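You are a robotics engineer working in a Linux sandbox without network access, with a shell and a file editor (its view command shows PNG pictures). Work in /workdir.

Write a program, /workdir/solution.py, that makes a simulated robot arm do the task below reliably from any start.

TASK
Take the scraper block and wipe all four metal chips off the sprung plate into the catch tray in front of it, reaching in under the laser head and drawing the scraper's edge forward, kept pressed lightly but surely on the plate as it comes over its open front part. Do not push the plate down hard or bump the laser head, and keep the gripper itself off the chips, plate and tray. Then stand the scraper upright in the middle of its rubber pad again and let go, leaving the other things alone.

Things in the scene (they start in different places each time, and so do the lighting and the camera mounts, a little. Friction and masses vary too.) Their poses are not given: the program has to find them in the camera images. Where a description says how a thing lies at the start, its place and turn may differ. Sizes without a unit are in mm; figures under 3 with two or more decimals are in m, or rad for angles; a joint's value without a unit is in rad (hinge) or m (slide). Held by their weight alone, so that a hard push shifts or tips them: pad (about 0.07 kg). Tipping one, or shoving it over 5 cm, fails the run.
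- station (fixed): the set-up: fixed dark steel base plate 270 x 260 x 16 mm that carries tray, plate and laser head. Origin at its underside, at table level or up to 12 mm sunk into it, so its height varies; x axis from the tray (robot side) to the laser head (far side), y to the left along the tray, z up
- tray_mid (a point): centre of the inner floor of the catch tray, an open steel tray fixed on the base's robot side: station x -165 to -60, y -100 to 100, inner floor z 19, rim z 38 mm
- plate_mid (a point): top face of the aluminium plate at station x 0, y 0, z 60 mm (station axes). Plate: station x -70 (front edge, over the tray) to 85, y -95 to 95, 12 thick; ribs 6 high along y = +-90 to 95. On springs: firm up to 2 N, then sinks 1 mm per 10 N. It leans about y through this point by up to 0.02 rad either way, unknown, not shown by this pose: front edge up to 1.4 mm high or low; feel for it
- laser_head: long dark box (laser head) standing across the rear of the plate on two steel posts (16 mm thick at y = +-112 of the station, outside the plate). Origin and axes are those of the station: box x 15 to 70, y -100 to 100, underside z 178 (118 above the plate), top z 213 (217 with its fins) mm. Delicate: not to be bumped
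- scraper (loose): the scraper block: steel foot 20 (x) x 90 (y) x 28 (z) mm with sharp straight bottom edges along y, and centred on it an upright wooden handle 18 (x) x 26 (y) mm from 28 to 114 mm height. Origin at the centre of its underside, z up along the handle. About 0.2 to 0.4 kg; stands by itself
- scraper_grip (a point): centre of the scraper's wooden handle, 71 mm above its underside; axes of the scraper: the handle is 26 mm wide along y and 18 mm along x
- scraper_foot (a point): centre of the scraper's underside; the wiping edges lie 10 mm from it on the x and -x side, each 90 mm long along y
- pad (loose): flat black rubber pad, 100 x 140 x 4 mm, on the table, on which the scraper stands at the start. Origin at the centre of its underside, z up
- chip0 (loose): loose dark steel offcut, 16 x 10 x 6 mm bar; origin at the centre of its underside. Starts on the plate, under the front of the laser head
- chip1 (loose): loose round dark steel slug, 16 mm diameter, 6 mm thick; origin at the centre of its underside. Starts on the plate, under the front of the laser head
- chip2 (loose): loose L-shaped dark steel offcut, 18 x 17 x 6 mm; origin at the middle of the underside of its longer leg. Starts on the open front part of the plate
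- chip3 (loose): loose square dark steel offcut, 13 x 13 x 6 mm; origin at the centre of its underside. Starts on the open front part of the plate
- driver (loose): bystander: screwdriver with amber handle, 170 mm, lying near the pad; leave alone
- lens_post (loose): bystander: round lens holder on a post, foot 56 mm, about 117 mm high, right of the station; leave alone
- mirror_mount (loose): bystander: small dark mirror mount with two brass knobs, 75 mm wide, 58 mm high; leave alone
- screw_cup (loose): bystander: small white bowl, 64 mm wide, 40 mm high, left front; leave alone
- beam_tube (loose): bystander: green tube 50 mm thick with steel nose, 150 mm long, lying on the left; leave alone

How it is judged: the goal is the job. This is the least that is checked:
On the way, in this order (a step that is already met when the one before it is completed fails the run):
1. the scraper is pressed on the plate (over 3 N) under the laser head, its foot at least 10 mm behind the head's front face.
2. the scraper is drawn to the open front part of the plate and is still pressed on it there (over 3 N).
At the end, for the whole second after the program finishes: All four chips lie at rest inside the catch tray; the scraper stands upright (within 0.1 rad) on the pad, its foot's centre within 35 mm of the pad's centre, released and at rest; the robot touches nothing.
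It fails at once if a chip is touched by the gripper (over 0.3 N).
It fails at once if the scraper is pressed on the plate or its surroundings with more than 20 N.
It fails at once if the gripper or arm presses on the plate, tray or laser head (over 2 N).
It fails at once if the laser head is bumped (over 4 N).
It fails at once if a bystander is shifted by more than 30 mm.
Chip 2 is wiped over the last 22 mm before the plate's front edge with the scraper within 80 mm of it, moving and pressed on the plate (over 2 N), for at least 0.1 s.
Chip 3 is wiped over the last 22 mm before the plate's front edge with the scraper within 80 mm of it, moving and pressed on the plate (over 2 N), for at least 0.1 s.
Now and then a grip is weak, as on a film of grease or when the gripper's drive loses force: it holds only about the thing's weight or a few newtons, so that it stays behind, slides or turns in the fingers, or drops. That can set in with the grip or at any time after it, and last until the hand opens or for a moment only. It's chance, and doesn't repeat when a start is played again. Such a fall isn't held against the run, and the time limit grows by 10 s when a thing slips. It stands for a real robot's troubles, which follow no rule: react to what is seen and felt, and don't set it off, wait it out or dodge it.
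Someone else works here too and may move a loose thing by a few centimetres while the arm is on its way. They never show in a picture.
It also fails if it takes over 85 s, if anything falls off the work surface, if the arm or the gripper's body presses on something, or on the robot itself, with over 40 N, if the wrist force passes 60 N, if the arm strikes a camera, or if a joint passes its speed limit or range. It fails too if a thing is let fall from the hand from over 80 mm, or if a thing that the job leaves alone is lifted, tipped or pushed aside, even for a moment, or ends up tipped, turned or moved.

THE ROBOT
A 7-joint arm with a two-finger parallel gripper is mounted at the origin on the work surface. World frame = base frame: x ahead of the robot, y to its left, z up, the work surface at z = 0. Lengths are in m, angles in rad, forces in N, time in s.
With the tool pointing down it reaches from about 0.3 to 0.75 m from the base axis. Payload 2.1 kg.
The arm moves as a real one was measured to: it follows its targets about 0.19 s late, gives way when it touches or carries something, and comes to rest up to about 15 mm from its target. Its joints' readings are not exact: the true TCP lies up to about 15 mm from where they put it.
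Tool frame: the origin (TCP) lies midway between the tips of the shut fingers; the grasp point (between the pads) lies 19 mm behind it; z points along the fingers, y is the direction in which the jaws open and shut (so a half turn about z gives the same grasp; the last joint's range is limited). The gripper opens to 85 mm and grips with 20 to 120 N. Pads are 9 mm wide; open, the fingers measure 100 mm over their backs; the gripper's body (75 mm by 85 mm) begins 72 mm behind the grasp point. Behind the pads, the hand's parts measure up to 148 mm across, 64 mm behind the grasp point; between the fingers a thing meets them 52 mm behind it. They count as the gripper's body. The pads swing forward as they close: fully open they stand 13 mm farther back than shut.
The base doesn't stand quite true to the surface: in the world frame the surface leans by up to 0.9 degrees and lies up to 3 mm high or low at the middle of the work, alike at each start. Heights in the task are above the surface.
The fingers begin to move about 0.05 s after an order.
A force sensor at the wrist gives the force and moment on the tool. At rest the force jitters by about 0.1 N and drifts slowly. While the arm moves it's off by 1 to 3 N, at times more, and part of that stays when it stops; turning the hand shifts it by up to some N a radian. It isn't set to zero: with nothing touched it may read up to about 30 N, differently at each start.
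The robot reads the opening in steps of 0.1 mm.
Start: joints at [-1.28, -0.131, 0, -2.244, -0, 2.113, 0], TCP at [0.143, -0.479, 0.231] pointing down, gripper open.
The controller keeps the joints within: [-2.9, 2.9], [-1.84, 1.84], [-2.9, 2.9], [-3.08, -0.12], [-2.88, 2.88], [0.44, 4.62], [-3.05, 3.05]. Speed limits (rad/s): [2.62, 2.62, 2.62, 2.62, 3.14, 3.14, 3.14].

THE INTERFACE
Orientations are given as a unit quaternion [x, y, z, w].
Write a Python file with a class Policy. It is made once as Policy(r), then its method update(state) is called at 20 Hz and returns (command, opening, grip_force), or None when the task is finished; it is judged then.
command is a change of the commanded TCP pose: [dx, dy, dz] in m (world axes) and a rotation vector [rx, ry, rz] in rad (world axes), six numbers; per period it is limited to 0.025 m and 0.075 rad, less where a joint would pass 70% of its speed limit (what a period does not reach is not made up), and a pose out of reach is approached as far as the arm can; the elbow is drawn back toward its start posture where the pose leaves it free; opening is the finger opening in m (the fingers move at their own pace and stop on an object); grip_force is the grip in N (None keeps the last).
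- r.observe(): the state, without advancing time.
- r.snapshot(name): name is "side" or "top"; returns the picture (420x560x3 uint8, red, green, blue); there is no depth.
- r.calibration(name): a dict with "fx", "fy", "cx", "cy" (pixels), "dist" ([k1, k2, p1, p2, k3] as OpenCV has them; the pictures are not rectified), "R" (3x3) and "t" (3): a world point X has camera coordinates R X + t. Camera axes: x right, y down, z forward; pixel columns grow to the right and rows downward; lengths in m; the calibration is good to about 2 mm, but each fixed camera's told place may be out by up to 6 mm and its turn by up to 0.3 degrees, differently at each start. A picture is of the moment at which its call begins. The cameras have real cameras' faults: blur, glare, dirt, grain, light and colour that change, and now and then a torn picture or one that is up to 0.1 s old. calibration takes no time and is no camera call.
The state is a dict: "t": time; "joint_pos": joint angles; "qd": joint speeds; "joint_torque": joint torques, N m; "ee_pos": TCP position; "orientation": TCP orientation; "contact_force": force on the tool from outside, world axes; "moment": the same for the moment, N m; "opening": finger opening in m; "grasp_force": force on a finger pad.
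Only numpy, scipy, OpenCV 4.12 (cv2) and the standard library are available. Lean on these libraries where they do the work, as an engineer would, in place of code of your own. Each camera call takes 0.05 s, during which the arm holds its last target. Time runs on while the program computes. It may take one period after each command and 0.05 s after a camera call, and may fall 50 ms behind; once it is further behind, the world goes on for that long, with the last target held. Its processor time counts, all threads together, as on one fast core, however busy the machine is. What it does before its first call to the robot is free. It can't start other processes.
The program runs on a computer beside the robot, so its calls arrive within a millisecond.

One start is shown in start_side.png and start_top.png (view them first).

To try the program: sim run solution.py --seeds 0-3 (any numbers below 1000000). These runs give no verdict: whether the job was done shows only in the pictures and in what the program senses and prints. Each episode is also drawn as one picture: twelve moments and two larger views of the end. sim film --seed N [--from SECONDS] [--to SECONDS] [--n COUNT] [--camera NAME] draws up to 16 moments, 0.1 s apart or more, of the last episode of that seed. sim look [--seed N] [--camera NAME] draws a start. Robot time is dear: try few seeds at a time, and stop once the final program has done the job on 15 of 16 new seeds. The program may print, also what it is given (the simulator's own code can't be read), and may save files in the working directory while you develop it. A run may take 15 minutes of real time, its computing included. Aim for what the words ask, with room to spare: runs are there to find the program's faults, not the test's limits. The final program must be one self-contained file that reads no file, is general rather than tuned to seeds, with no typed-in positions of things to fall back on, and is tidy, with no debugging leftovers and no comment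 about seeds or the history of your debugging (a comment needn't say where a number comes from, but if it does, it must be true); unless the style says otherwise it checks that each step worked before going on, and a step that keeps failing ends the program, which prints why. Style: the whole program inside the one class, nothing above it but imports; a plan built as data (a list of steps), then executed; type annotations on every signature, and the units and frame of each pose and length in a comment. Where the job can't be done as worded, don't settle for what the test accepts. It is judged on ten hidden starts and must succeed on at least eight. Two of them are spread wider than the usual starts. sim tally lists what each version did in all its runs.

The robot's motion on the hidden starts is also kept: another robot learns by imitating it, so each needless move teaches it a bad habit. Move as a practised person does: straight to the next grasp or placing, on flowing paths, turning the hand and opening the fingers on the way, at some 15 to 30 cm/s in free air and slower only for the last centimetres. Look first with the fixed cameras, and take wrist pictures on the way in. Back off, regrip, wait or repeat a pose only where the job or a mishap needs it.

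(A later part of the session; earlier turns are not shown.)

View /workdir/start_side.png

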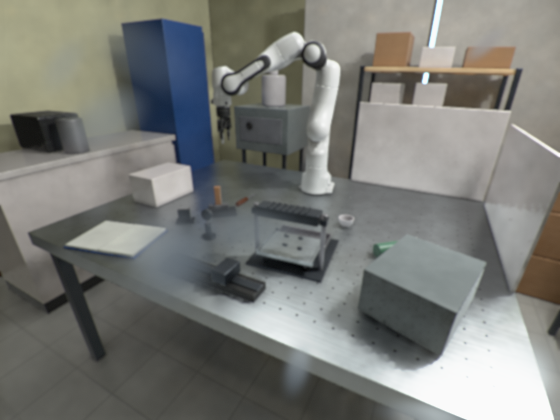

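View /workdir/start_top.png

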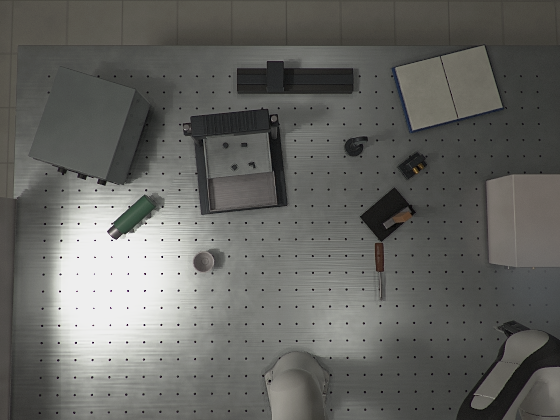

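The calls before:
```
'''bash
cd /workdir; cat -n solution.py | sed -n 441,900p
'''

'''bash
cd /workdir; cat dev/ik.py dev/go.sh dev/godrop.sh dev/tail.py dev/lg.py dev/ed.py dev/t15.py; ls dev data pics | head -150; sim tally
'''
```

```text
   441	        return self.moved(self.target, self.bias) @ self.tip
   442	
   443	    def force(self, periods: int) -> np.ndarray:
   444	        return np.mean(self.forces[-periods:], axis=0)
   445	
   446	    def sense(self, state: dict) -> None:
   447	        """Takes in a new state, and advances the model of the arm's lag to its time."""
   448	        for _ in range(min(round((state["t"] - self.state["t"]) / 0.025), 30)):
   449	            first = self.moved(self.lagged[0], 0.215 * self.gap(self.target, self.lagged[0]))
   450	            self.lagged = [first, self.moved(self.lagged[1], 0.215 * self.gap(first, self.lagged[1]))]
   451	        self.state = state
   452	        self.forces.append(state["contact_force"])
   453	
   454	    def steer(self, goal: np.ndarray, pressing: bool = False) -> np.ndarray:
   455	        """The command that aims at the pose `goal`. Feedback removes what the arm is off by beyond
   456	        its usual lag; not in height while `pressing`, where the arm is meant to give way."""
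   457	        if self.holding and self.state["opening"] < 0.011:
   458	            self.holding, self.scraper, self.tip = False, None, np.eye(4)
   459	            raise self.Mishap("the scraper has left the hand")
   460	        hand = self.read()
   461	        error = self.gap(self.lagged[1] @ self.tip, hand @ self.tip)
   462	        fix = self.KI * self.DT * error + self.KP * (error - self.error)
   463	        if pressing:
   464	            fix[2] = 0
   465	        fix[:3] -= np.cross(fix[3:], hand[:3, :3] @ self.tip[:3, 3])
   466	        target = self.moved(goal @ np.linalg.inv(self.tip), -self.bias)
   467	        command = self.gap(target, self.target) + fix
   468	        self.target, self.error = target, error
   469	        return command
   470	
   471	    def glide(self, goals: list[np.ndarray], speed: float = 0.28, guard: float = 12.0, pressing: bool = False) -> Motion:
   472	        """Flows through the poses `goals` at up to `speed` m/s. The legs overlap in time, which
   473	        rounds the corners. Slows down for fast joints, and backs off from a force over `guard` N."""
   474	        start = self.aim()
   475	        legs, begin, span = [], 0.0, 0.0
   476	        for a, b in zip([start, *goals], goals):
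   477	            d = self.gap(b, a)
   478	            length, angle = np.linalg.norm(d[:3]), np.linalg.norm(d[3:])
   479	            last, span = span, max(1.5 * length / speed, 1.5 * angle / 1.1, 2.8 * length ** 0.5, 0.3)
   480	            begin += last - 0.5 * min(last, span)
   481	            legs.append((d, begin, span))
   482	        zero, t, rate, trail = self.force(4), 0.0, 1.0, [start]
   483	        while t < begin + span:
   484	            load = (abs(self.state["qd"]) / self.JOINT_SPEEDS).max()
   485	            rate = min(rate + 0.08, np.interp(load, (0.4, 0.65), (1, 0.3)))
   486	            t += rate * self.DT
   487	            goal = start
   488	            for d, t0, duration in legs:
   489	                u = np.clip((t - t0) / duration, 0, 1)
   490	                goal = self.moved(goal, d * u * u * (3 - 2 * u))
   491	            yield self.steer(goal, pressing)
   492	            trail.append(goal)
   493	            push = self.force(2) - zero
   494	            if not pressing and len(trail) > 8 and np.linalg.norm(push) > guard:
   495	                for goal in trail[::-2]:
   496	                    yield self.steer(goal)
   497	                raise self.Mishap("something is in the way")
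   498	
   499	    def settle(self, speed: float = 0.03, tolerance: float = 0.008) -> Motion:
   500	        """Lets the arm catch up: to within `tolerance` m of its aim, and slower than `speed` m/s."""
   501	        for _ in range(20):
   502	            before = self.actual()
   503	            yield self.steer(self.aim())
   504	            step, off = (np.linalg.norm(self.gap(other, self.actual())[:3]) for other in (before, self.aim()))
   505	            if step < speed * self.DT and off < tolerance:
   506	                return
   507	
   508	    # ------------------------------------------------------------------ finding things
   509	
   510	    def look(self, name: str, count: int = 3) -> tuple[np.ndarray, np.ndarray]:
   511	        """A picture, and the TCP pose as read at its time. The median of three drops a torn or stale one."""
   512	        pictures = []
   513	        for i in range(count):
   514	            if i == count // 2:
   515	                self.sense(self.r.observe())
   516	            pictures.append(self.r.snapshot(name))
   517	        a, b, c = (pictures * 3)[:3]
   518	        return np.maximum(np.minimum(a, b), np.minimum(np.maximum(a, b), c)).astype("f4"), self.read()
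   519	
   520	    def find_outline(self, top: np.ndarray, outline: list, model: list, xs: np.ndarray, ys: np.ndarray, z: float,
   521	                     headings: np.ndarray, least: float) -> Optional[np.ndarray]:
   522	        """Pose of a dark thing: a search over world `xs` and `ys` (m, 5 mm apart) at the height `z`,
   523	        then a fit. None if its outline scores less than `least` out of 1."""
   524	        cell, rim = 0.005, 45  # m, and cells
   525	        wide = [axis[0] + cell * np.arange(-rim, len(axis) + rim) for axis in (xs, ys)]
   526	        grey = cv2.GaussianBlur(np.log(top.mean(2) + 8), (0, 0), 1.2)
   527	        maps = {h: self.rectify("top", grey, self.pose((0, 0, h / 1e3)), *wide) for h in {line[2] for line in outline}}
   528	        found = []
   529	        for heading in headings:
   530	            score = 0
   531	            for a, b, h in outline:
   532	                points = np.linspace(a, b, 9)[1:-1] @ self.pose(turn=(0, 0, heading))[:2, :2].T / 1e3 / cell
   533	                dx, dy = points[-1] - points[0]
   534	                left = np.array([-dy, dx]) * 1.6 / np.hypot(dx, dy)
   535	                light, dark = (sum(maps[h][rim + i:i - rim, rim + j:j - rim] for i, j in np.rint(side).astype(int))
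   536	                               for side in (points + left, points - left))
   537	                score = score + np.sqrt(np.clip((light - dark) / len(points), 0, 1)) / len(outline)
   538	            i, j = np.unravel_index(score.argmax(), score.shape)
   539	            found.append((score[i, j], xs[i], ys[j], z, heading))
   540	        score, *guess = max(found)
   541	        if score < least:
   542	            return None
   543	        v, _ = self.fit({"top": top}, lambda v, _: self.solids(model, self.upright(v)), guess, (0.02, 0.02, 0.0003, 0.1))
   544	        return self.upright(v)
   545	
   546	    def find_pad(self, top: np.ndarray) -> None:
   547	        """Follows the pad if it has been moved a little; it stays as known while it is hidden."""
   548	        near = np.arange(-0.07, 0.071, 0.005)
   549	        pad = self.find_outline(top, self.PAD_OUTLINE, self.PAD, self.pad[0, 3] + near, self.pad[1, 3] + near, 0.0,
   550	                                self.heading(self.pad) + np.arange(-0.45, 0.46, 0.15), 0.62)
   551	        print("pad", None if pad is None else (self.gap(pad, self.pad) * 1e3).round())
   552	        if pad is not None and np.linalg.norm(self.gap(pad, self.pad)[:2]) > 0.005:
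   553	            self.pad = pad
   554	
   555	    def wood(self, top: np.ndarray) -> np.ndarray:
   556	        """How much redder than the scene as a whole each pixel is."""
   557	        return cv2.GaussianBlur(top[..., 0] - top[..., 1] * top[..., 0].mean() / top[..., 1].mean(), (0, 0), 1.5)
   558	
   559	    def find_scraper(self, top: np.ndarray, last: Optional[np.ndarray] = None) -> np.ndarray:
   560	        """The scraper's pose, standing or lying. Its wooden handle shows where to look: on the pad
   561	        at first, later anywhere, but first of all where it stood at the pose `last`."""
   562	        wood = self.wood(top) - 1.3 * self.other_wood
   563	        if self.backdrop:
   564	            points = self.grid(np.eye(4), np.arange(0.15, 0.8, 0.004), np.arange(-0.6, 0.45, 0.004))
   565	        else:
   566	            points = self.grid(self.pad, np.arange(-0.052, 0.053, 0.004), np.arange(-0.06, 0.061, 0.004))
   567	        column = np.mean([self.sample(wood, points + (0, 0, z)) for z in (0.04, 0.06, 0.08, 0.1, 0.118)], axis=0)
   568	        peaks = (column == ndimage.maximum_filter(column, 19)) & (column > max(0.5 * column.max(), 2))
   569	        spots = points[peaks][np.argsort(-column[peaks])][:2 if self.backdrop else 1]
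   570	        if len(spots) == 0:
   571	            raise self.Mishap("the scraper is not seen")
   572	        if last is not None and (abs(spots - last[:3, 3])[:, :2] < (0.009, 0.016)).all(axis=1).any():
   573	            _, kind, v = self.fit_scraper(top, self.upright, (*last[:3, 3], self.heading(last)), (2, 1.5, 1.5, 1, 0.7))
   574	            print("scraper again", v.round(4))
   575	            return kind(v)
   576	        _, kind, v = max((self.guess_scraper(top, wood, spot) for spot in spots), key=lambda found: found[0])
   577	        # The foot's top and end faces can be taken for one another, so try to either side as well.
   578	        focus = np.vstack([corners for corners, _ in self.solids(self.SCRAPER, kind(v))])
   579	        _, kind, v = max((self.fit_scraper(top, kind, v + (0, dy, 0, 0), (1, 1, 0.7, 0.7), focus) for dy in (-0.006, 0, 0.006)),
   580	                         key=lambda found: found[0])
   581	        print("scraper", kind.__name__, v.round(4))
   582	        return kind(v)
   583	
   584	    def guess_scraper(self, top: np.ndarray, wood: np.ndarray, spot: np.ndarray) -> tuple[float, Callable, np.ndarray]:
   585	        """The best of rough fits near the world point `spot`, scored against the scene without a scraper."""
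   586	        guesses = [(self.upright, (*spot[:2], self.support(spot), heading)) for heading in np.arange(-1.6, 1.3, 0.4)]
   587	        reach = 0.045
   588	        if self.backdrop:
   589	            reach = 0.09
   590	            near = np.arange(-reach, reach, 0.002)
   591	            points = self.grid(self.pose((*spot[:2], self.support(spot) + 0.018)), near, near)
   592	            redness = self.sample(wood, points)
   593	            blobs, _ = ndimage.label(redness >= 0.45 * redness.max())
   594	            handle = points[blobs == blobs.flat[redness.argmax()]][:, :2]
   595	            dx, dy = np.linalg.svd(handle - handle.mean(0), full_matrices=False)[2][0]
   596	            guesses += [(self.lying, (*handle.mean(0), 0, np.arctan2(dy, dx) + turn)) for turn in (0, np.pi)]
   597	        focus = spot + np.array(list(itertools.product((-reach, reach), (-reach, reach), (0, 0.05))))
   598	        tried = [self.fit_scraper(top, kind, guess, (1.5,) * 3, focus) for kind, guess in guesses]
   599	        if self.backdrop: print("   ", spot.round(3), [round(t[0], 2) for t in tried])
   600	        share, kind, v = max(tried, key=lambda found: found[0])
   601	        out_of_sight = v + (0.5, 0, 0, 0)
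   602	        return share - self.fit_scraper(top, kind, out_of_sight, (1.5,), focus)[0], kind, v
   603	
   604	    def fit_scraper(self, top: np.ndarray, kind: Callable, guess: Sequence[float], blurs: Sequence[float],
   605	                    focus: Optional[np.ndarray] = None) -> tuple[float, Callable, np.ndarray]:
   606	        """Fits the four numbers from which `kind` (upright or lying) makes the scraper's pose."""
   607	        if focus is None:
   608	            focus = np.vstack([corners for corners, _ in self.solids(self.SCRAPER, kind(guess))])
   609	        below, above = self.solids(self.PAD, self.pad), []
   610	        if np.linalg.norm(focus.mean(0) - self.station[:3, 3]) < 0.27:
   611	            below, above = below + self.solids(self.STATION, self.station), self.solids(self.HEAD, self.station)
   612	        v, share = self.fit({"top": top}, lambda v, _: below + self.solids(self.SCRAPER, kind(v)) + above, guess,
   613	                            (0.02, 0.02, 0.0003, 0.5), blurs, focus)
   614	        return share, kind, v
   615	
   616	    def lying(self, v: Sequence[float]) -> np.ndarray:
   617	        """Pose of a scraper on its broad side, x up, the handle resting on whatever is under it. From
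   618	        world x and y of the handle's middle (m), a lift (m), and the direction (rad) from foot to handle."""
   619	        along = np.array([np.cos(v[3]), np.sin(v[3]), 0])
   620	        foot = np.array([v[0], v[1], 0]) - 0.071 * along
   621	        floor = self.support(foot + 0.014 * along)
   622	        rise = max(np.arctan2(max(self.support(foot + d * along) - floor, 0), d) for d in np.arange(0.036, 0.115, 0.006))
   623	        return self.upright((*foot[:2], floor + 0.01 + v[2], v[3] + np.pi)) @ self.pose(turn=(0, rise - np.pi / 2, 0))
   624	
   625	    def find_chips(self, name: str, picture: np.ndarray, hidden: Sequence = ()) -> np.ndarray:
   626	        """Station (x, y) of the dark spots on the plate, darkest first. The top camera sees the
   627	        plate up to the laser head, the side camera serves for the rest. `hidden` solids are left out."""
   628	        eye = np.linalg.inv(self.station) @ (*self.eye["top"], 1)
   629	        horizon = 0.012 + (0.015 - eye[0]) * 0.114 / (eye[2] - 0.178)  # m, station x
   630	        xs = np.arange(-0.066, horizon if name == "top" else 0.07, 0.002)
   631	        ys = np.arange(-0.082, 0.083, 0.002)
   632	        level = self.moved(self.station, (0, 0, self.PLATE + 0.004))
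   633	        grey = self.rectify(name, picture.mean(2), level, xs, ys)
   634	        grey[self.rectify(name, self.silhouette(name, hidden, 2), level, xs, ys) > 0] = np.median(grey)
   635	        dark = cv2.GaussianBlur(1 - grey / ndimage.median_filter(grey, (15, 21)), (0, 0), 2)
   636	        peaks = sorted(np.argwhere((dark == ndimage.maximum_filter(dark, 9)) & (dark > 0.09)), key=lambda k: -dark[tuple(k)])
   637	        chips = []
   638	        for i, j in peaks:
   639	            spot = (xs[i], ys[j])
   640	            expected = not self.backdrop or (np.linalg.norm(self.chips - spot, axis=1) < 0.008).any()
   641	            if (expected or dark[i, j] > 0.22) and (name == "top" or xs[i] > horizon):
   642	                chips.append(spot)
   643	        print("chips", [(round(xs[i] * 1e3), round(ys[j] * 1e3), round(float(dark[i, j]), 2)) for i, j in peaks], len(chips))
   644	        return np.reshape(chips[:4], (-1, 2))
   645	
   646	    def update_chips(self, top: np.ndarray, hand: np.ndarray) -> None:
   647	        """Looks at the plate past the held scraper; chips out of the camera's sight are kept."""
   648	        held = self.moved(hand, self.bias) @ self.tip @ self.pose((0.01, 0, 0))
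   649	        cover = self.solids(self.SCRAPER, held) + self.solids(self.HEAD, self.station)
   650	        seen = self.find_chips("top", top, cover[:-1])
   651	        mask = self.silhouette("top", cover, 3)
   652	        for x, y in self.chips:
   653	            covered = self.rectify("top", mask, self.moved(self.station, (0, 0, self.PLATE)), [x], [y]).any()
   654	            if covered and not (np.linalg.norm(seen - (x, y), axis=1) < 0.012).any():
   655	                seen = np.vstack([seen, (x, y)])
   656	        self.chips = seen
   657	
   658	    def find_hand(self, top: np.ndarray, hand: np.ndarray) -> None:
   659	        """Measures the arm's bias across the top camera's view; `hand` is the TCP pose as read."""
   660	        parts = self.stacked("top", self.hand_solids(), hand)
   661	        fingers = np.vstack([c for c, _ in parts if (c[0] - hand[:3, 3]) @ hand[:3, 2] > -0.13])
   662	        self.bias, q = self.fit({"top": top}, lambda v, _: [(c + v, material) for c, material in parts], self.pad_bias,
   663	                                (0.008, 0.008, 0.002), (4, 3, 3, 2, 1.5, 1), fingers + self.pad_bias, backdrop=True)
   664	        print("hand", self.bias.round(4), round(q, 2))
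   665	        if np.linalg.norm(self.gap(self.pad, hand)[:2]) < 0.2:
   666	            self.pad_bias = self.bias
   667	
   668	    def find_held(self, pictures: dict[str, np.ndarray], hand: np.ndarray) -> None:
   669	        """Measures the arm's bias and the scraper's seat in the jaws; `hand` is the TCP pose as read."""
   670	        parts = self.hand_solids()
   671	        head = [(c, None) for c, _ in self.solids(self.HEAD, self.station)]
   672	        pinch = self.tip @ self.pose((0.01, 0, 0.092))  # tool frame: where the pads cross the handle
   673	
   674	        def seat(v: np.ndarray) -> np.ndarray:
   675	            return self.moved(pinch, (v[3], 0, v[4], 0, v[5], 0)) @ self.pose((0, 0, -0.092))
   676	
   677	        def scene(v: np.ndarray, name: str) -> Policy.Solids:
   678	            return self.stacked(name, parts + self.solids(self.SCRAPER, seat(v)), self.moved(hand, v[:3])) + head
   679	
   680	        v, q = self.fit(pictures, scene, (*self.bias, 0, 0, 0), (0.006, 0.006, 0.008, 0.006, 0.006, 0.04),
   681	                        (3, 3, 2, 1.5, 1), backdrop=True)
   682	        print("held", v.round(4), round(q, 2))
   683	        self.bias = self.plate_bias = v[:3]
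   684	        self.tip = seat(v) @ self.pose((-0.01, 0, 0))
   685	
   686	    # ------------------------------------------------------------------ fitting models to pictures
   687	
   688	    def fit(self, pictures: dict[str, np.ndarray], scene: Callable[[np.ndarray, str], Solids],
   689	            guess: Sequence[float], spread: Sequence[float], blurs: Sequence[float] = (1.5, 1.5, 0.7, 0.7),
   690	            focus: Optional[np.ndarray] = None, backdrop: bool = False) -> tuple[np.ndarray, float]:
   691	        """Adjusts the numbers of `scene` until its drawing matches the pictures around the world
   692	        points `focus`. Each material takes the colour that fits best, and slopes are compared, so
   693	        lighting hardly matters. One robust Gauss-Newton step is made for each of the `blurs` (px).
   694	        `spread` is how far off `guess` may be. Also returns the share of the slopes explained."""
   695	        guess, spread = np.array(guess, float), np.array(spread, float)
   696	        v, probe = guess, np.where(spread > 0.03, 0.02, 0.0012)
   697	        if focus is None:
   698	            focus = np.vstack([corners for corners, material in scene(v, "top") if material])
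   699	        windows = {}
   700	        for name in pictures:
   701	            pixels = self.project(name, focus)
   702	            (x0, y0), (x1, y1) = np.clip(pixels.min(0) - 7, 0, (550, 410)), np.clip(pixels.max(0) + 8, 10, (560, 420))
   703	            windows[name] = np.s_[int(y0):int(y1), int(x0):int(x1)]
   704	        weights = dict.fromkeys(pictures, np.float32(1))
   705	
   706	        def slopes(image: np.ndarray) -> np.ndarray:
   707	            a = cv2.GaussianBlur(image, (0, 0), blur)
   708	            return np.concatenate([a[1:, 1:] - a[:-1, :-1], a[1:, :-1] - a[:-1, 1:]]).reshape(-1, a.shape[2])
   709	
   710	        def misfit(v: np.ndarray, name: str) -> np.ndarray:
   711	            layers = slopes(self.draw(name, scene(v, name), windows[name], backdrop))
   712	            weighted = (layers * weights[name]).T
   713	            colours = np.linalg.solve(weighted @ layers + 1e-3 * np.eye(len(weighted), dtype="f4"), weighted @ seen[name])
   714	            return seen[name] - layers @ colours
   715	
   716	        for blur in blurs:
   717	            seen = {name: slopes(picture[windows[name]]) for name, picture in pictures.items()}
   718	            hessian, gradient, probe = np.diag(spread ** -2), (v - guess) / spread ** 2, -probe
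   719	            for name in pictures:
   720	                square = (misfit(v, name) ** 2).sum(1, keepdims=True)
   721	                weights[name] = 1 / (1 + square / (4 * square.mean() + 1e-6))
   722	                rest = misfit(v, name)
   723	                scale = np.sqrt(weights[name] / ((weights[name] * rest ** 2).mean() + 1e-6)) / (8 * max(blur, 1))
   724	                jacobian = np.stack([((misfit(v + d, name) - rest) * scale).ravel() / d.sum() for d in np.diag(probe)])
   725	                hessian, gradient = hessian + jacobian @ jacobian.T, gradient + jacobian @ (rest * scale).ravel()
   726	            v = v - np.linalg.solve(hessian, gradient)
   727	        return v, float(np.mean([1 - (misfit(v, name) ** 2).sum() / ((seen[name] ** 2).sum() + 1e-6) for name in pictures]))
   728	
   729	    def draw(self, name: str, solids: Solids, window: tuple[slice, slice], backdrop: bool) -> np.ndarray:
   730	        """One layer per material with its share of each pixel; later solids cover earlier ones.
   731	        With `backdrop`, what stays uncovered, or has no material, shows the first picture."""
   732	        rows, columns = window
   733	        size = (columns.stop - columns.start, rows.stop - rows.start)
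   734	        canvas = np.zeros((4 * size[1], 4 * size[0]), "u1")
   735	        corners = np.array([c for c, _ in solids])
   736	        pixels = np.rint(((self.project(name, corners) - (columns.start, rows.start) + 0.5) * 4 - 0.5) * 16).astype("i4")
   737	        middles = corners[:, self.FACES].mean(2)
   738	        facing = ((middles - corners.mean(1)[:, None]) * (self.eye[name] - middles)).sum(-1) >= 0
   739	        index = {(None, 0): 0}
   740	        for k, face in np.argwhere(facing):
   741	            material = solids[k][1]
   742	            key = (material, face if material in ("foot", "handle", "head") else 0)
   743	            cv2.fillConvexPoly(canvas, pixels[k, self.FACES[face]], index.setdefault(key, len(index)), cv2.LINE_8, 4)
   744	        layers = np.dstack([cv2.resize(cv2.compare(canvas, k, cv2.CMP_EQ), size, interpolation=cv2.INTER_AREA)
   745	                            for k in index.values()]).astype("f4") / 255
   746	        if name == "side":
   747	            layers = cv2.GaussianBlur(layers, (0, 0), 1.1)
   748	        return np.dstack([layers[..., 1:], layers[..., :1] * self.backdrop[name][window] / 128]) if backdrop else layers
   749	
   750	    def silhouette(self, name: str, solids: Solids, margin: int) -> np.ndarray:
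   751	        """A mask of the pixels within `margin` px of the solids."""
   752	        mask = np.zeros((420, 560), "u1")
   753	        for corners, _ in solids:
   754	            cv2.fillConvexPoly(mask, cv2.convexHull(np.rint(self.project(name, corners)).astype("i4")), 1)
   755	        return cv2.dilate(mask, np.ones((2 * margin + 1,) * 2))
   756	
   757	    def hand_solids(self) -> Solids:
   758	        """The gripper at its present opening, in the tool frame."""
   759	        gap = self.state["opening"] * 500  # mm, half the opening
   760	        back = 57 - np.sqrt(57 ** 2 - (gap - 5.5) ** 2)  # mm that the fingers stand back
   761	        knuckle = (59 + 0.1 * gap, -104 - 0.5 * gap)
   762	        # One finger's bars, in mm: from (y, z), to (y, z), half width, half depth along x.
   763	        bars = [((gap + 3.5, -back), (gap + 3.5, -17 - back), 3.5, 4.5, "finger"),
   764	                ((gap + 3.5, -17 - back), (gap + 3.5, -52 - back), 3.5, 9, "finger"),
   765	                ((gap + 10, -22 - back), (gap + 10, -55 - back), 3, 7, "hand"),
   766	                ((gap + 8, -52 - back), (13.5, -120), 6.5, 16, "hand"),
   767	                ((gap + 8, -60 - back), (gap + 27, -67 - back), 5, 7, "hand"),
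   768	                ((gap + 25, -60 - back), (knuckle[0], knuckle[1] - 4), 6.5, 12, "hand"),
   769	                (knuckle, (35, -122), 5, 6, "hand"),
   770	                ((0, -100), (32, -130), 14, 15, "hand")]
   771	        parts = []
   772	        for a, b, width, depth, material in bars:
   773	            dy, dz = np.subtract(b, a)
   774	            frame = self.pose((0, a[0] / 1e3, a[1] / 1e3), (np.arctan2(dz, dy), 0, 0))
   775	            parts += self.solids([((-depth, depth, 0, np.hypot(dy, dz), -width, width), material)], frame)
   776	        parts += [(corners * (1, -1, 1), material) for corners, material in parts]
   777	        for turn in np.arange(4) * np.pi / 4:
   778	            parts += self.solids([((-36, 36, -15, 15, -190, -137), "hand")], self.pose(turn=(0, 0, turn)))
   779	        return parts
   780	
   781	    def stacked(self, name: str, parts: Solids, hand: np.ndarray) -> Solids:
   782	        """Puts tool-frame `parts` at the TCP pose `hand`, in order from the far jaw to the near one."""
   783	        eye = (np.linalg.inv(hand) @ (*self.eye[name], 1))[:3]
   784	        middles = np.array([corners.mean(0) for corners, _ in parts])
   785	        order = np.lexsort((-np.linalg.norm(middles - eye, axis=1), (middles[:, 1] * np.sign(eye[1])).round(3)))
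   786	        return self.placed([parts[k] for k in order], hand)
   787	
   788	    def solids(self, model: list, pose: np.ndarray) -> Solids:
   789	        return self.placed([(np.array(list(itertools.product(box[0:2], box[2:4], box[4:6]))) / 1e3, material)
   790	                            for box, material in model], pose)
   791	
   792	    @staticmethod
   793	    def placed(parts: Solids, pose: np.ndarray) -> Solids:
   794	        return [(corners @ pose[:3, :3].T + pose[:3, 3], material) for corners, material in parts]
   795	
   796	    def project(self, name: str, points: np.ndarray) -> np.ndarray:
   797	        """Pixels of world points; these lenses have radial distortion only."""
   798	        c = self.cal[name]
   799	        p = (points + self.side_shift if name == "side" else points) @ c["R"].T + c["t"]
   800	        p = p[..., :2] / p[..., 2:]
   801	        r2 = (p * p).sum(-1, keepdims=True)
   802	        return p * (1 + r2 * (c["dist"][0] + r2 * c["dist"][1])) * (c["fx"], c["fy"]) + (c["cx"], c["cy"])
   803	
   804	    def sample(self, image: np.ndarray, points: np.ndarray, name: str = "top") -> np.ndarray:
   805	        """The image's values at a 2-D array of world points."""
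   806	        return cv2.remap(image, self.project(name, points).astype("f4"), None, cv2.INTER_LINEAR,
   807	                         borderMode=cv2.BORDER_REPLICATE)
   808	
   809	    def rectify(self, name: str, image: np.ndarray, plane: np.ndarray, xs: np.ndarray, ys: np.ndarray) -> np.ndarray:
   810	        return self.sample(image, self.grid(plane, xs, ys), name)
   811	
   812	    # ------------------------------------------------------------------ poses
   813	
   814	    @staticmethod
   815	    def grid(plane: np.ndarray, xs: Sequence[float], ys: Sequence[float]) -> np.ndarray:
   816	        """World points at `xs` by `ys` (m) in the x-y plane of the pose `plane`."""
   817	        return np.stack(np.meshgrid(xs, ys, indexing="ij"), -1) @ plane[:3, :2].T + plane[:3, 3]
   818	
   819	    @staticmethod
   820	    def pose(position: Sequence[float] = (0, 0, 0), turn: Sequence[float] = (0, 0, 0)) -> np.ndarray:
   821	        """From a position (m) and a rotation vector (rad)."""
   822	        out = np.eye(4)
   823	        out[:3, :3], out[:3, 3] = cv2.Rodrigues(np.array(turn, float))[0], position
   824	        return out
   825	
   826	    def upright(self, v: Sequence[float]) -> np.ndarray:
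   827	        """From x, y, z (m) and a heading (rad)."""
   828	        return self.pose(v[:3], (0, 0, v[3]))
   829	
   830	    @staticmethod
   831	    def heading(pose: np.ndarray) -> float:
   832	        """Direction (rad) of the pose's x axis, seen from above."""
   833	        return np.arctan2(pose[1, 0], pose[0, 0])
   834	
   835	    def moved(self, pose: np.ndarray, change: Sequence[float]) -> np.ndarray:
   836	        """Shifted by change[:3] (m) and turned in place by change[3:] (rad), in the outer frame's axes."""
   837	        out = self.pose(turn=change[3:]) @ pose if len(change) > 3 else pose.copy()
   838	        out[:3, 3] = pose[:3, 3] + change[:3]
   839	        return out
   840	
   841	    @staticmethod
   842	    def gap(to: np.ndarray, start: np.ndarray) -> np.ndarray:
   843	        """The change that moves the pose `start` onto `to`."""
   844	        return np.r_[to[:3, 3] - start[:3, 3], Rotation.from_matrix(to[:3, :3] @ start[:3, :3].T).as_rotvec()]
```

```text
from lg import *
from kin import frames
import cv2
Q0=np.array([-1.28,-.131,0,-2.244,0,2.113,0]);LO=np.array([-2.9,-1.84,-2.9,-3.08,-2.88,.44,-3.05]);HI=np.array([2.9,1.84,2.9,-.12,2.88,4.62,3.05]);VM=np.array([2.62]*4+[3.14]*3)
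def fk(q):
    F=np.array(frames(q));T=F[-1].copy();T[:3,3]+=T[:3,2]*.298426
    z=F[:,:3,2];return T,np.vstack([np.cross(z,T[:3,3]-F[:,:3,3]).T,z.T])
def rv(R): return cv2.Rodrigues(R)[0].ravel()
def step(q,c,k,its,lam,w=1,cap=9):
    T,J=fk(q);G=T.copy();G[:3,3]+=c[:3];G[:3,:3]=cv2.Rodrigues(c[3:])[0]@T[:3,:3];q1=q.copy()
    W=np.array([1,1,1,w,w,w])
    for i in range(its+2):
        T,J=fk(q1);e=np.r_[G[:3,3]-T[:3,3],rv(G[:3,:3]@T[:3,:3].T)]*W;J=J*W[:,None]
        P=J.T@np.linalg.inv(J@J.T+lam**2*np.eye(6))
        d=P@e
        if i<its: n=(np.eye(7)-np.linalg.pinv(J)@J)@((Q0-q1)*[0,1,1,1,1,1,0])*k;d+=n/max(1,abs(n).max()/cap)
        q1=np.clip(q1+d,LO,HI)
    d=q1-q;s=max(1,(abs(d)/(.7*VM*.05)).max())
    return q+d/s,s
def sim(L,*a):
    q=L[0][0]['joint_pos'].copy();o=[]
    for st,s,w,c in L:
        o.append(q)
        if c is not None:
            c=c.copy();c[:3]/=max(1,np.linalg.norm(c[:3])/.025);c[3:]/=max(1,np.linalg.norm(c[3:])/.075);q,_=step(q,c,*a)
    return np.array(o)
if __name__=='__main__':
  np.set_printoptions(suppress=True,linewidth=200,precision=2)
  Ls=[rd(f'../data/l{i}.pkl') for i in (0,2,3)]
  for k in(0,.003,.01,.02,.05,.1):
   for lam in(.003,.03):
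    print(k,lam,[np.abs(sim(L,k,1,lam)[:-4]-np.array([l[0]['joint_pos'] for l in L])[4:]).mean().round(3) for L in Ls])
  for L in Ls[:2]:
    for l in L[::20]: print(round(l[0]['t'],1),l[0]['joint_pos'],l[2])
#!/bin/bash
cd /workdir; cat solution.py dev/tail.py > dev/rec.py
sim run dev/rec.py --seeds $1 > /tmp/log 2>&1; cat /tmp/log
python3 - <<'P'
import re,os
for m in re.finditer(r'seed (\d+):.*?\n\s+(\d{13}) id',open('/tmp/log').read(),re.S):
    for k in 'lp':
        if os.path.exists(f'data/{k}_{m[2]}.pkl'): os.rename(f'data/{k}_{m[2]}.pkl',f'data/{k}{m[1]}.pkl')
P
cd /workdir; (cat solution.py dev/tail.py; echo "WHEN=$2"; cat dev/drop.py) > dev/rec.py; bash dev/go2.sh $1 | grep -v -e ' id$' -e chips -e printed -e '^    pad' -e '^    end' -e '^    touch' -e 'again'


import pickle as _pk, time as _tm, sys as _sys
_Base = Policy
class _Rec:
    def __init__(s, r): s.r=r; s.pics=[]; s.p=None
    def observe(s): return s.r.observe()
    def calibration(s,n): return s.r.calibration(n)
    def snapshot(s,n):
        st=s.r.observe(); im=s.r.snapshot(n); s.pics.append((n,st,im,s.p._snap())); return im
class Policy(_Base):
    def __init__(s, r):
        s._rec=_Rec(r); s._rec.p=s; s._log=[]; s._id=10**12+int.from_bytes(__import__("os").urandom(4),"big"); print(s._id,'id')
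        super().__init__(s._rec)
    def _snap(s):
        return {k:(v.copy() if hasattr(v,'copy') else v) for k,v in s.__dict__.items() if k in('bias','side_shift','tip','station','pad','scraper','chips','target','opening','zero','grip')}
    def _where(s):
        g=s.program;o=[]
        while g is not None and getattr(g,'gi_frame',None) is not None: o.append(g.gi_code.co_name); g=g.gi_yieldfrom
        return '/'.join(o[1:])
    def _dump(s):
        _pk.dump((s._log,s._rec.pics,s.cal),open(f'/workdir/data/g_{s._id}.pkl','wb'))
    def update(s, st):
        try: o=super().update(st)
        except Exception:
            s._dump(); raise
        s._log.append((st,s._snap(),s._where(),None if o is None else o[0]))
        with open(f'/workdir/data/l_{s._id}.pkl','ab') as f: _pk.dump(s._log[-1],f)
        while s._rec.pics:
            with open(f'/workdir/data/p_{s._id}.pkl','ab') as f: _pk.dump((*s._rec.pics.pop(0),s.cal),f)
        return o
import pickle,sys,numpy as np
from scipy.spatial.transform import Rotation as Ro
def rd(f):
    o=[]
    with open(f,'rb') as h:
        while True:
            try:o.append(pickle.load(h))
            except Exception:return o
def hand(st):
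    T=np.eye(4);T[:3,:3]=Ro.from_quat(st['orientation']).as_matrix();T[:3,3]=st['ee_pos'];return T
if __name__=='__main__':
  np.set_printoptions(suppress=True,linewidth=200)
  L=rd(f'/workdir/data/l{sys.argv[1]}.pkl');t0,t1,k=(float(a) for a in (sys.argv[2:]+['0','99','2'][len(sys.argv)-2:]))
  for st,s,w,c in L[::int(k)]:
    if not t0<=st['t']<=t1 or 'station' not in s:continue
    S=np.linalg.inv(s['station']);A=hand(st);B=s['target'].copy();A[:3,3]+=s['bias'];B[:3,3]+=s['bias'];A=S@A@s['tip'];B=S@B@s['tip']
    f=lambda a,n=1:' '.join(f'{x:6.{n}f}' for x in a)
    print(f"{st['t']:5.2f} {w[-18:]:18s}",f(A[:3,3]*1e3),'|',f((B-A)[:3,3]*1e3),'|',f(np.degrees(Ro.from_matrix(A[:3,:3]).as_euler('xyz'))),'|F',f(S[:3,:3]@(st['contact_force']-L[0][0]['contact_force'])),f"| {st['opening']*1e3:.1f} {st['grasp_force']:.0f}")
s=open('/workdir/solution.py').read()
def rep(a,b):
    global s
    assert s.count(a)==1,(s.count(a),a);s=s.replace(a,b)
def fn(name,new):
    global s
    i=s.index(f"    def {name}(");j=min(k for k in(s.find("\n    def ",i+5),s.find("\n    # ---",i+5),s.find("\n    @",i+5)) if k>0)
    s=s[:i]+new.strip('\n')+'\n'+s[j:]
def save(): open('/workdir/solution.py','w').write(s)
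from t13 import *
import t13
def to(s,T):
    m=s.m.setdefault(s.ph,[0,0,0,0,0]);T0=s.T;d=gap(T,T0);u=0
    while u<1-1e-6:
        h=1-u
        for _ in range(3):
            H=moved(T0,d*(u+h))@s.it;q,c=step(s.q,gap(H,fk(s.q)[0]),.03,1,.005);v=(abs(q-s.q)/VM/.05).max()*c
            if v<.56:break
            h=max(h*.5/v,min(1-u,.1))
        m[2]+=.05*(h if v<.3 else 1) if u>0 else .05
        u+=h;m[0]=max(m[0],min(v,1));m[1]+=abs(q-s.q).sum();s.q=q;m[3]=max(m[3],np.linalg.norm(gap(H,fk(q)[0])*[1,1,1,.1,.1,.1]));m[4]=max(m[4],((q>HI-.05)|(q<LO+.03)).any())
    s.T=T;s.tr.append((s.ph,q,v))
B.to=to
def run(a):
    seed,var=a;r=np.random.default_rng(seed);w=1.3 if seed%3==0 else 1
    u=lambda c,h:c+w*h*r.uniform(-1,1);yaw=u(0,.2)
    S=pose((u(.62,.065),u(.11,.12),-.006),(0,0,yaw));P=pose((u(.46,.09),u(-.24,.11),.004),(0,0,u(0,.55)));E=P@pose((-.01,0,0))
    t=r.uniform(.7,.9);dl=az(S@pose((-.02,0,0)))-yaw;rho,dr=eval(var)
    while 1:
        GG=pose((0,0,.09),(rho,0,0))@pose((0,0,-.09))@G
        H=moved(P@GG,(0,0,.05));z=H[:3,2];wr=H[:3,3]-.298*z-[0,0,.333];x6=wr-z*(z@wr)
        if np.linalg.norm(wr-.088*x6/np.linalg.norm(x6))<.69 or rho<=0:break
        rho-=.02
    tip=np.linalg.inv(GG)@pose((-.01,0,0));it=np.linalg.inv(tip)
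    def edge(x,y,h,t):
        while 1:
            T=S@pose((x,y,.06+h),(0,-t,0));wr=(T@it@(0,.088,-.298,1))[:3]
            if np.linalg.norm(wr-(0,0,.333))>.235 or t<.2:return T
            t-=.004
    m=B(tip);m.ph='grasp';m.glide([moved(P@GG,(-.02,0,.075,0,-.4*(rho<.25),0))@tip]);m.wait(.2);m.glide([moved(E,(0,0,.055)),E]);m.wait(.8)
    m.ph='carry';ys=(-.035,.035)[::dr]
    H=edge(-.06,ys[0],.035,t);up=moved(E,(0,0,.11))
    m.glide([up,H],.28,.5);m.wait(.3);m.ph='wipe'
    for y in ys:
        m.glide([edge(.045,y,.02,t)],.15);m.wait(1.2)
        for x in np.arange(.045,-.07,-.0027):m.to(edge(x,y,.02 if x>.04 else 0.01,t))
        m.glide([edge(-.085,y,.025,t)]);m.wait(.3)
    m.ph='back';qw=m.q.copy();dn=moved(E,(0,0,.015));m.glide([up,dn],.28,.5)
    return [m.m[k] for k in('grasp','carry','wipe','back')],m.q,qw,(dl,S[0,3],rho),m.tr
if __name__=='__main__':
  with Pool(4) as p:
    for var in sys.argv[1:]:
        R=p.map(run,[(i,var) for i in range(80)]);M=np.array([r[0] for r in R],float)
        print(var,'gov',(M[:,:,0]>.48).sum(0),'clip',(M[:,:,0]>.7).sum(0),'err',(M[:,:,3]>.004).sum(0),'lim',M[:,:,4].sum(0),'travel',M[:,:,1].mean(0),'T',M[:,:,2].mean(0),M[:,:,2].sum(1).max().round(1),'bad',sum(abs(r[1][4])>1.5 or abs(r[1][2])>1.3 for r in R))
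        pickle.dump([r[:4] for r in R],open(f'/tmp/R{var}.pkl','wb'))
data:
exp1.pkl
g_1003309336144.pkl
l0.pkl
l1.pkl
l10.pkl
l11.pkl
l12.pkl
l13.pkl
l14.pkl
l15.pkl
l16.pkl
l17.pkl
l18.pkl
l19.pkl
l1a.pkl
l2.pkl
l20.pkl
l21.pkl
l22.pkl
l23.pkl
l3.pkl
l4.pkl
l5.pkl
l6.pkl
l7.pkl
l8.pkl
l9.pkl
p0.pkl
p1.pkl
p10.pkl
p11.pkl
p12.pkl
p13.pkl
p14.pkl
p15.pkl
p16.pkl
p17.pkl
p18.pkl
p19.pkl
p1a.pkl
p2.pkl
p20.pkl
p21.pkl
p22.pkl
p23.pkl
p3.pkl
p4.pkl
p5.pkl
p6.pkl
p7.pkl
p8.pkl
p9.pkl
s0.pkl
s1.pkl
s10.pkl
s11.pkl
s12.pkl
s13.pkl
s14.pkl
s15.pkl
s16.pkl
s17.pkl
s18.pkl
s19.pkl
s2.pkl
s20.pkl
s21.pkl
s22.pkl
s23.pkl
s3.pkl
s4.pkl
s5.pkl
s6.pkl
s7.pkl
s8.pkl
s9.pkl

dev:
drop.py
ed.py
exp1.py
go.sh
go2.sh
godrop.sh
grab.py
gs.py
ik.py
kin.py
lab.py
lg.py
pl.py
pv.py
rec.py
t1.py
t10.py
t11.py
t12.py
t13.py
t14.py
t15.py
t16.py
t17.py
t2.py
t3.py
t4.py
t5.py
t6.py
t7.py
t8.py
t9.py
tail.py
v2.py
vis0.py
vis1.py

pics:
film_25_1.png
film_26_1.png
film_27_1.png
film_31_10.png
film_31_11.png
film_31_8.png
film_31_9.png
film_41_14.png
film_41_15.png
film_41_16.png
film_41_17.png
film_41_18.png
film_41_19.png
film_41_20.png
film_41_21.png
film_41_22.png
film_41_23.png
film_45_0.png
film_45_1.png
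film_45_2.png
film_45_3.png
film_49_0.png
film_49_1.png
film_49_2.png
film_49_3.png
film_57_10.png
film_57_11.png
film_57_4.png
film_57_5.png
film_57_6.png
film_57_7.png
film_57_8.png
film_57_9.png
version 1, dev/grab.py: 24 runs, on seeds 0-23; peak wrist force 0 N, highest fall 0 mm, largest shift of a thing to be left alone 0 mm
version 2, dev/exp1.py: 1 runs, on seeds 1; peak wrist force 1 N, highest fall 0 mm, largest shift of a thing to be left alone 0 mm
version 3, dev/rec.py: 1 runs, on seeds 1; peak wrist force 8 N, highest fall 15 mm, largest shift of a thing to be left alone 0 mm
version 4, dev/rec.py: 1 runs, on seeds 1; peak wrist force 6 N, highest fall 0 mm, largest shift of a thing to be left alone 0 mm
version 5, dev/rec.py: 14 runs, on seeds 8-11,14-23; peak wrist force 1 N, highest fall 0 mm, largest shift of a thing to be left alone 0 mm
version 6, dev/rec.py: 4 runs, on seeds 0-3; peak wrist force 19 N, highest fall 26 mm, largest shift of a thing to be left alone 0 mm
version 7, dev/rec.py: 4 runs, on seeds 0-3; peak wrist force 8 N, highest fall 24 mm, largest shift of a thing to be left alone 0 mm
version 8, dev/rec.py: 8 runs, on seeds 4-11; peak wrist force 15 N, highest fall 26 mm, largest shift of a thing to be left alone 0 mm
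version 9, dev/rec.py: 4 runs, on seeds 12-15; peak wrist force 42 N, highest fall 55 mm, largest shift of a thing to be left alone 20 mm
The program as it stands hasn't run.
```

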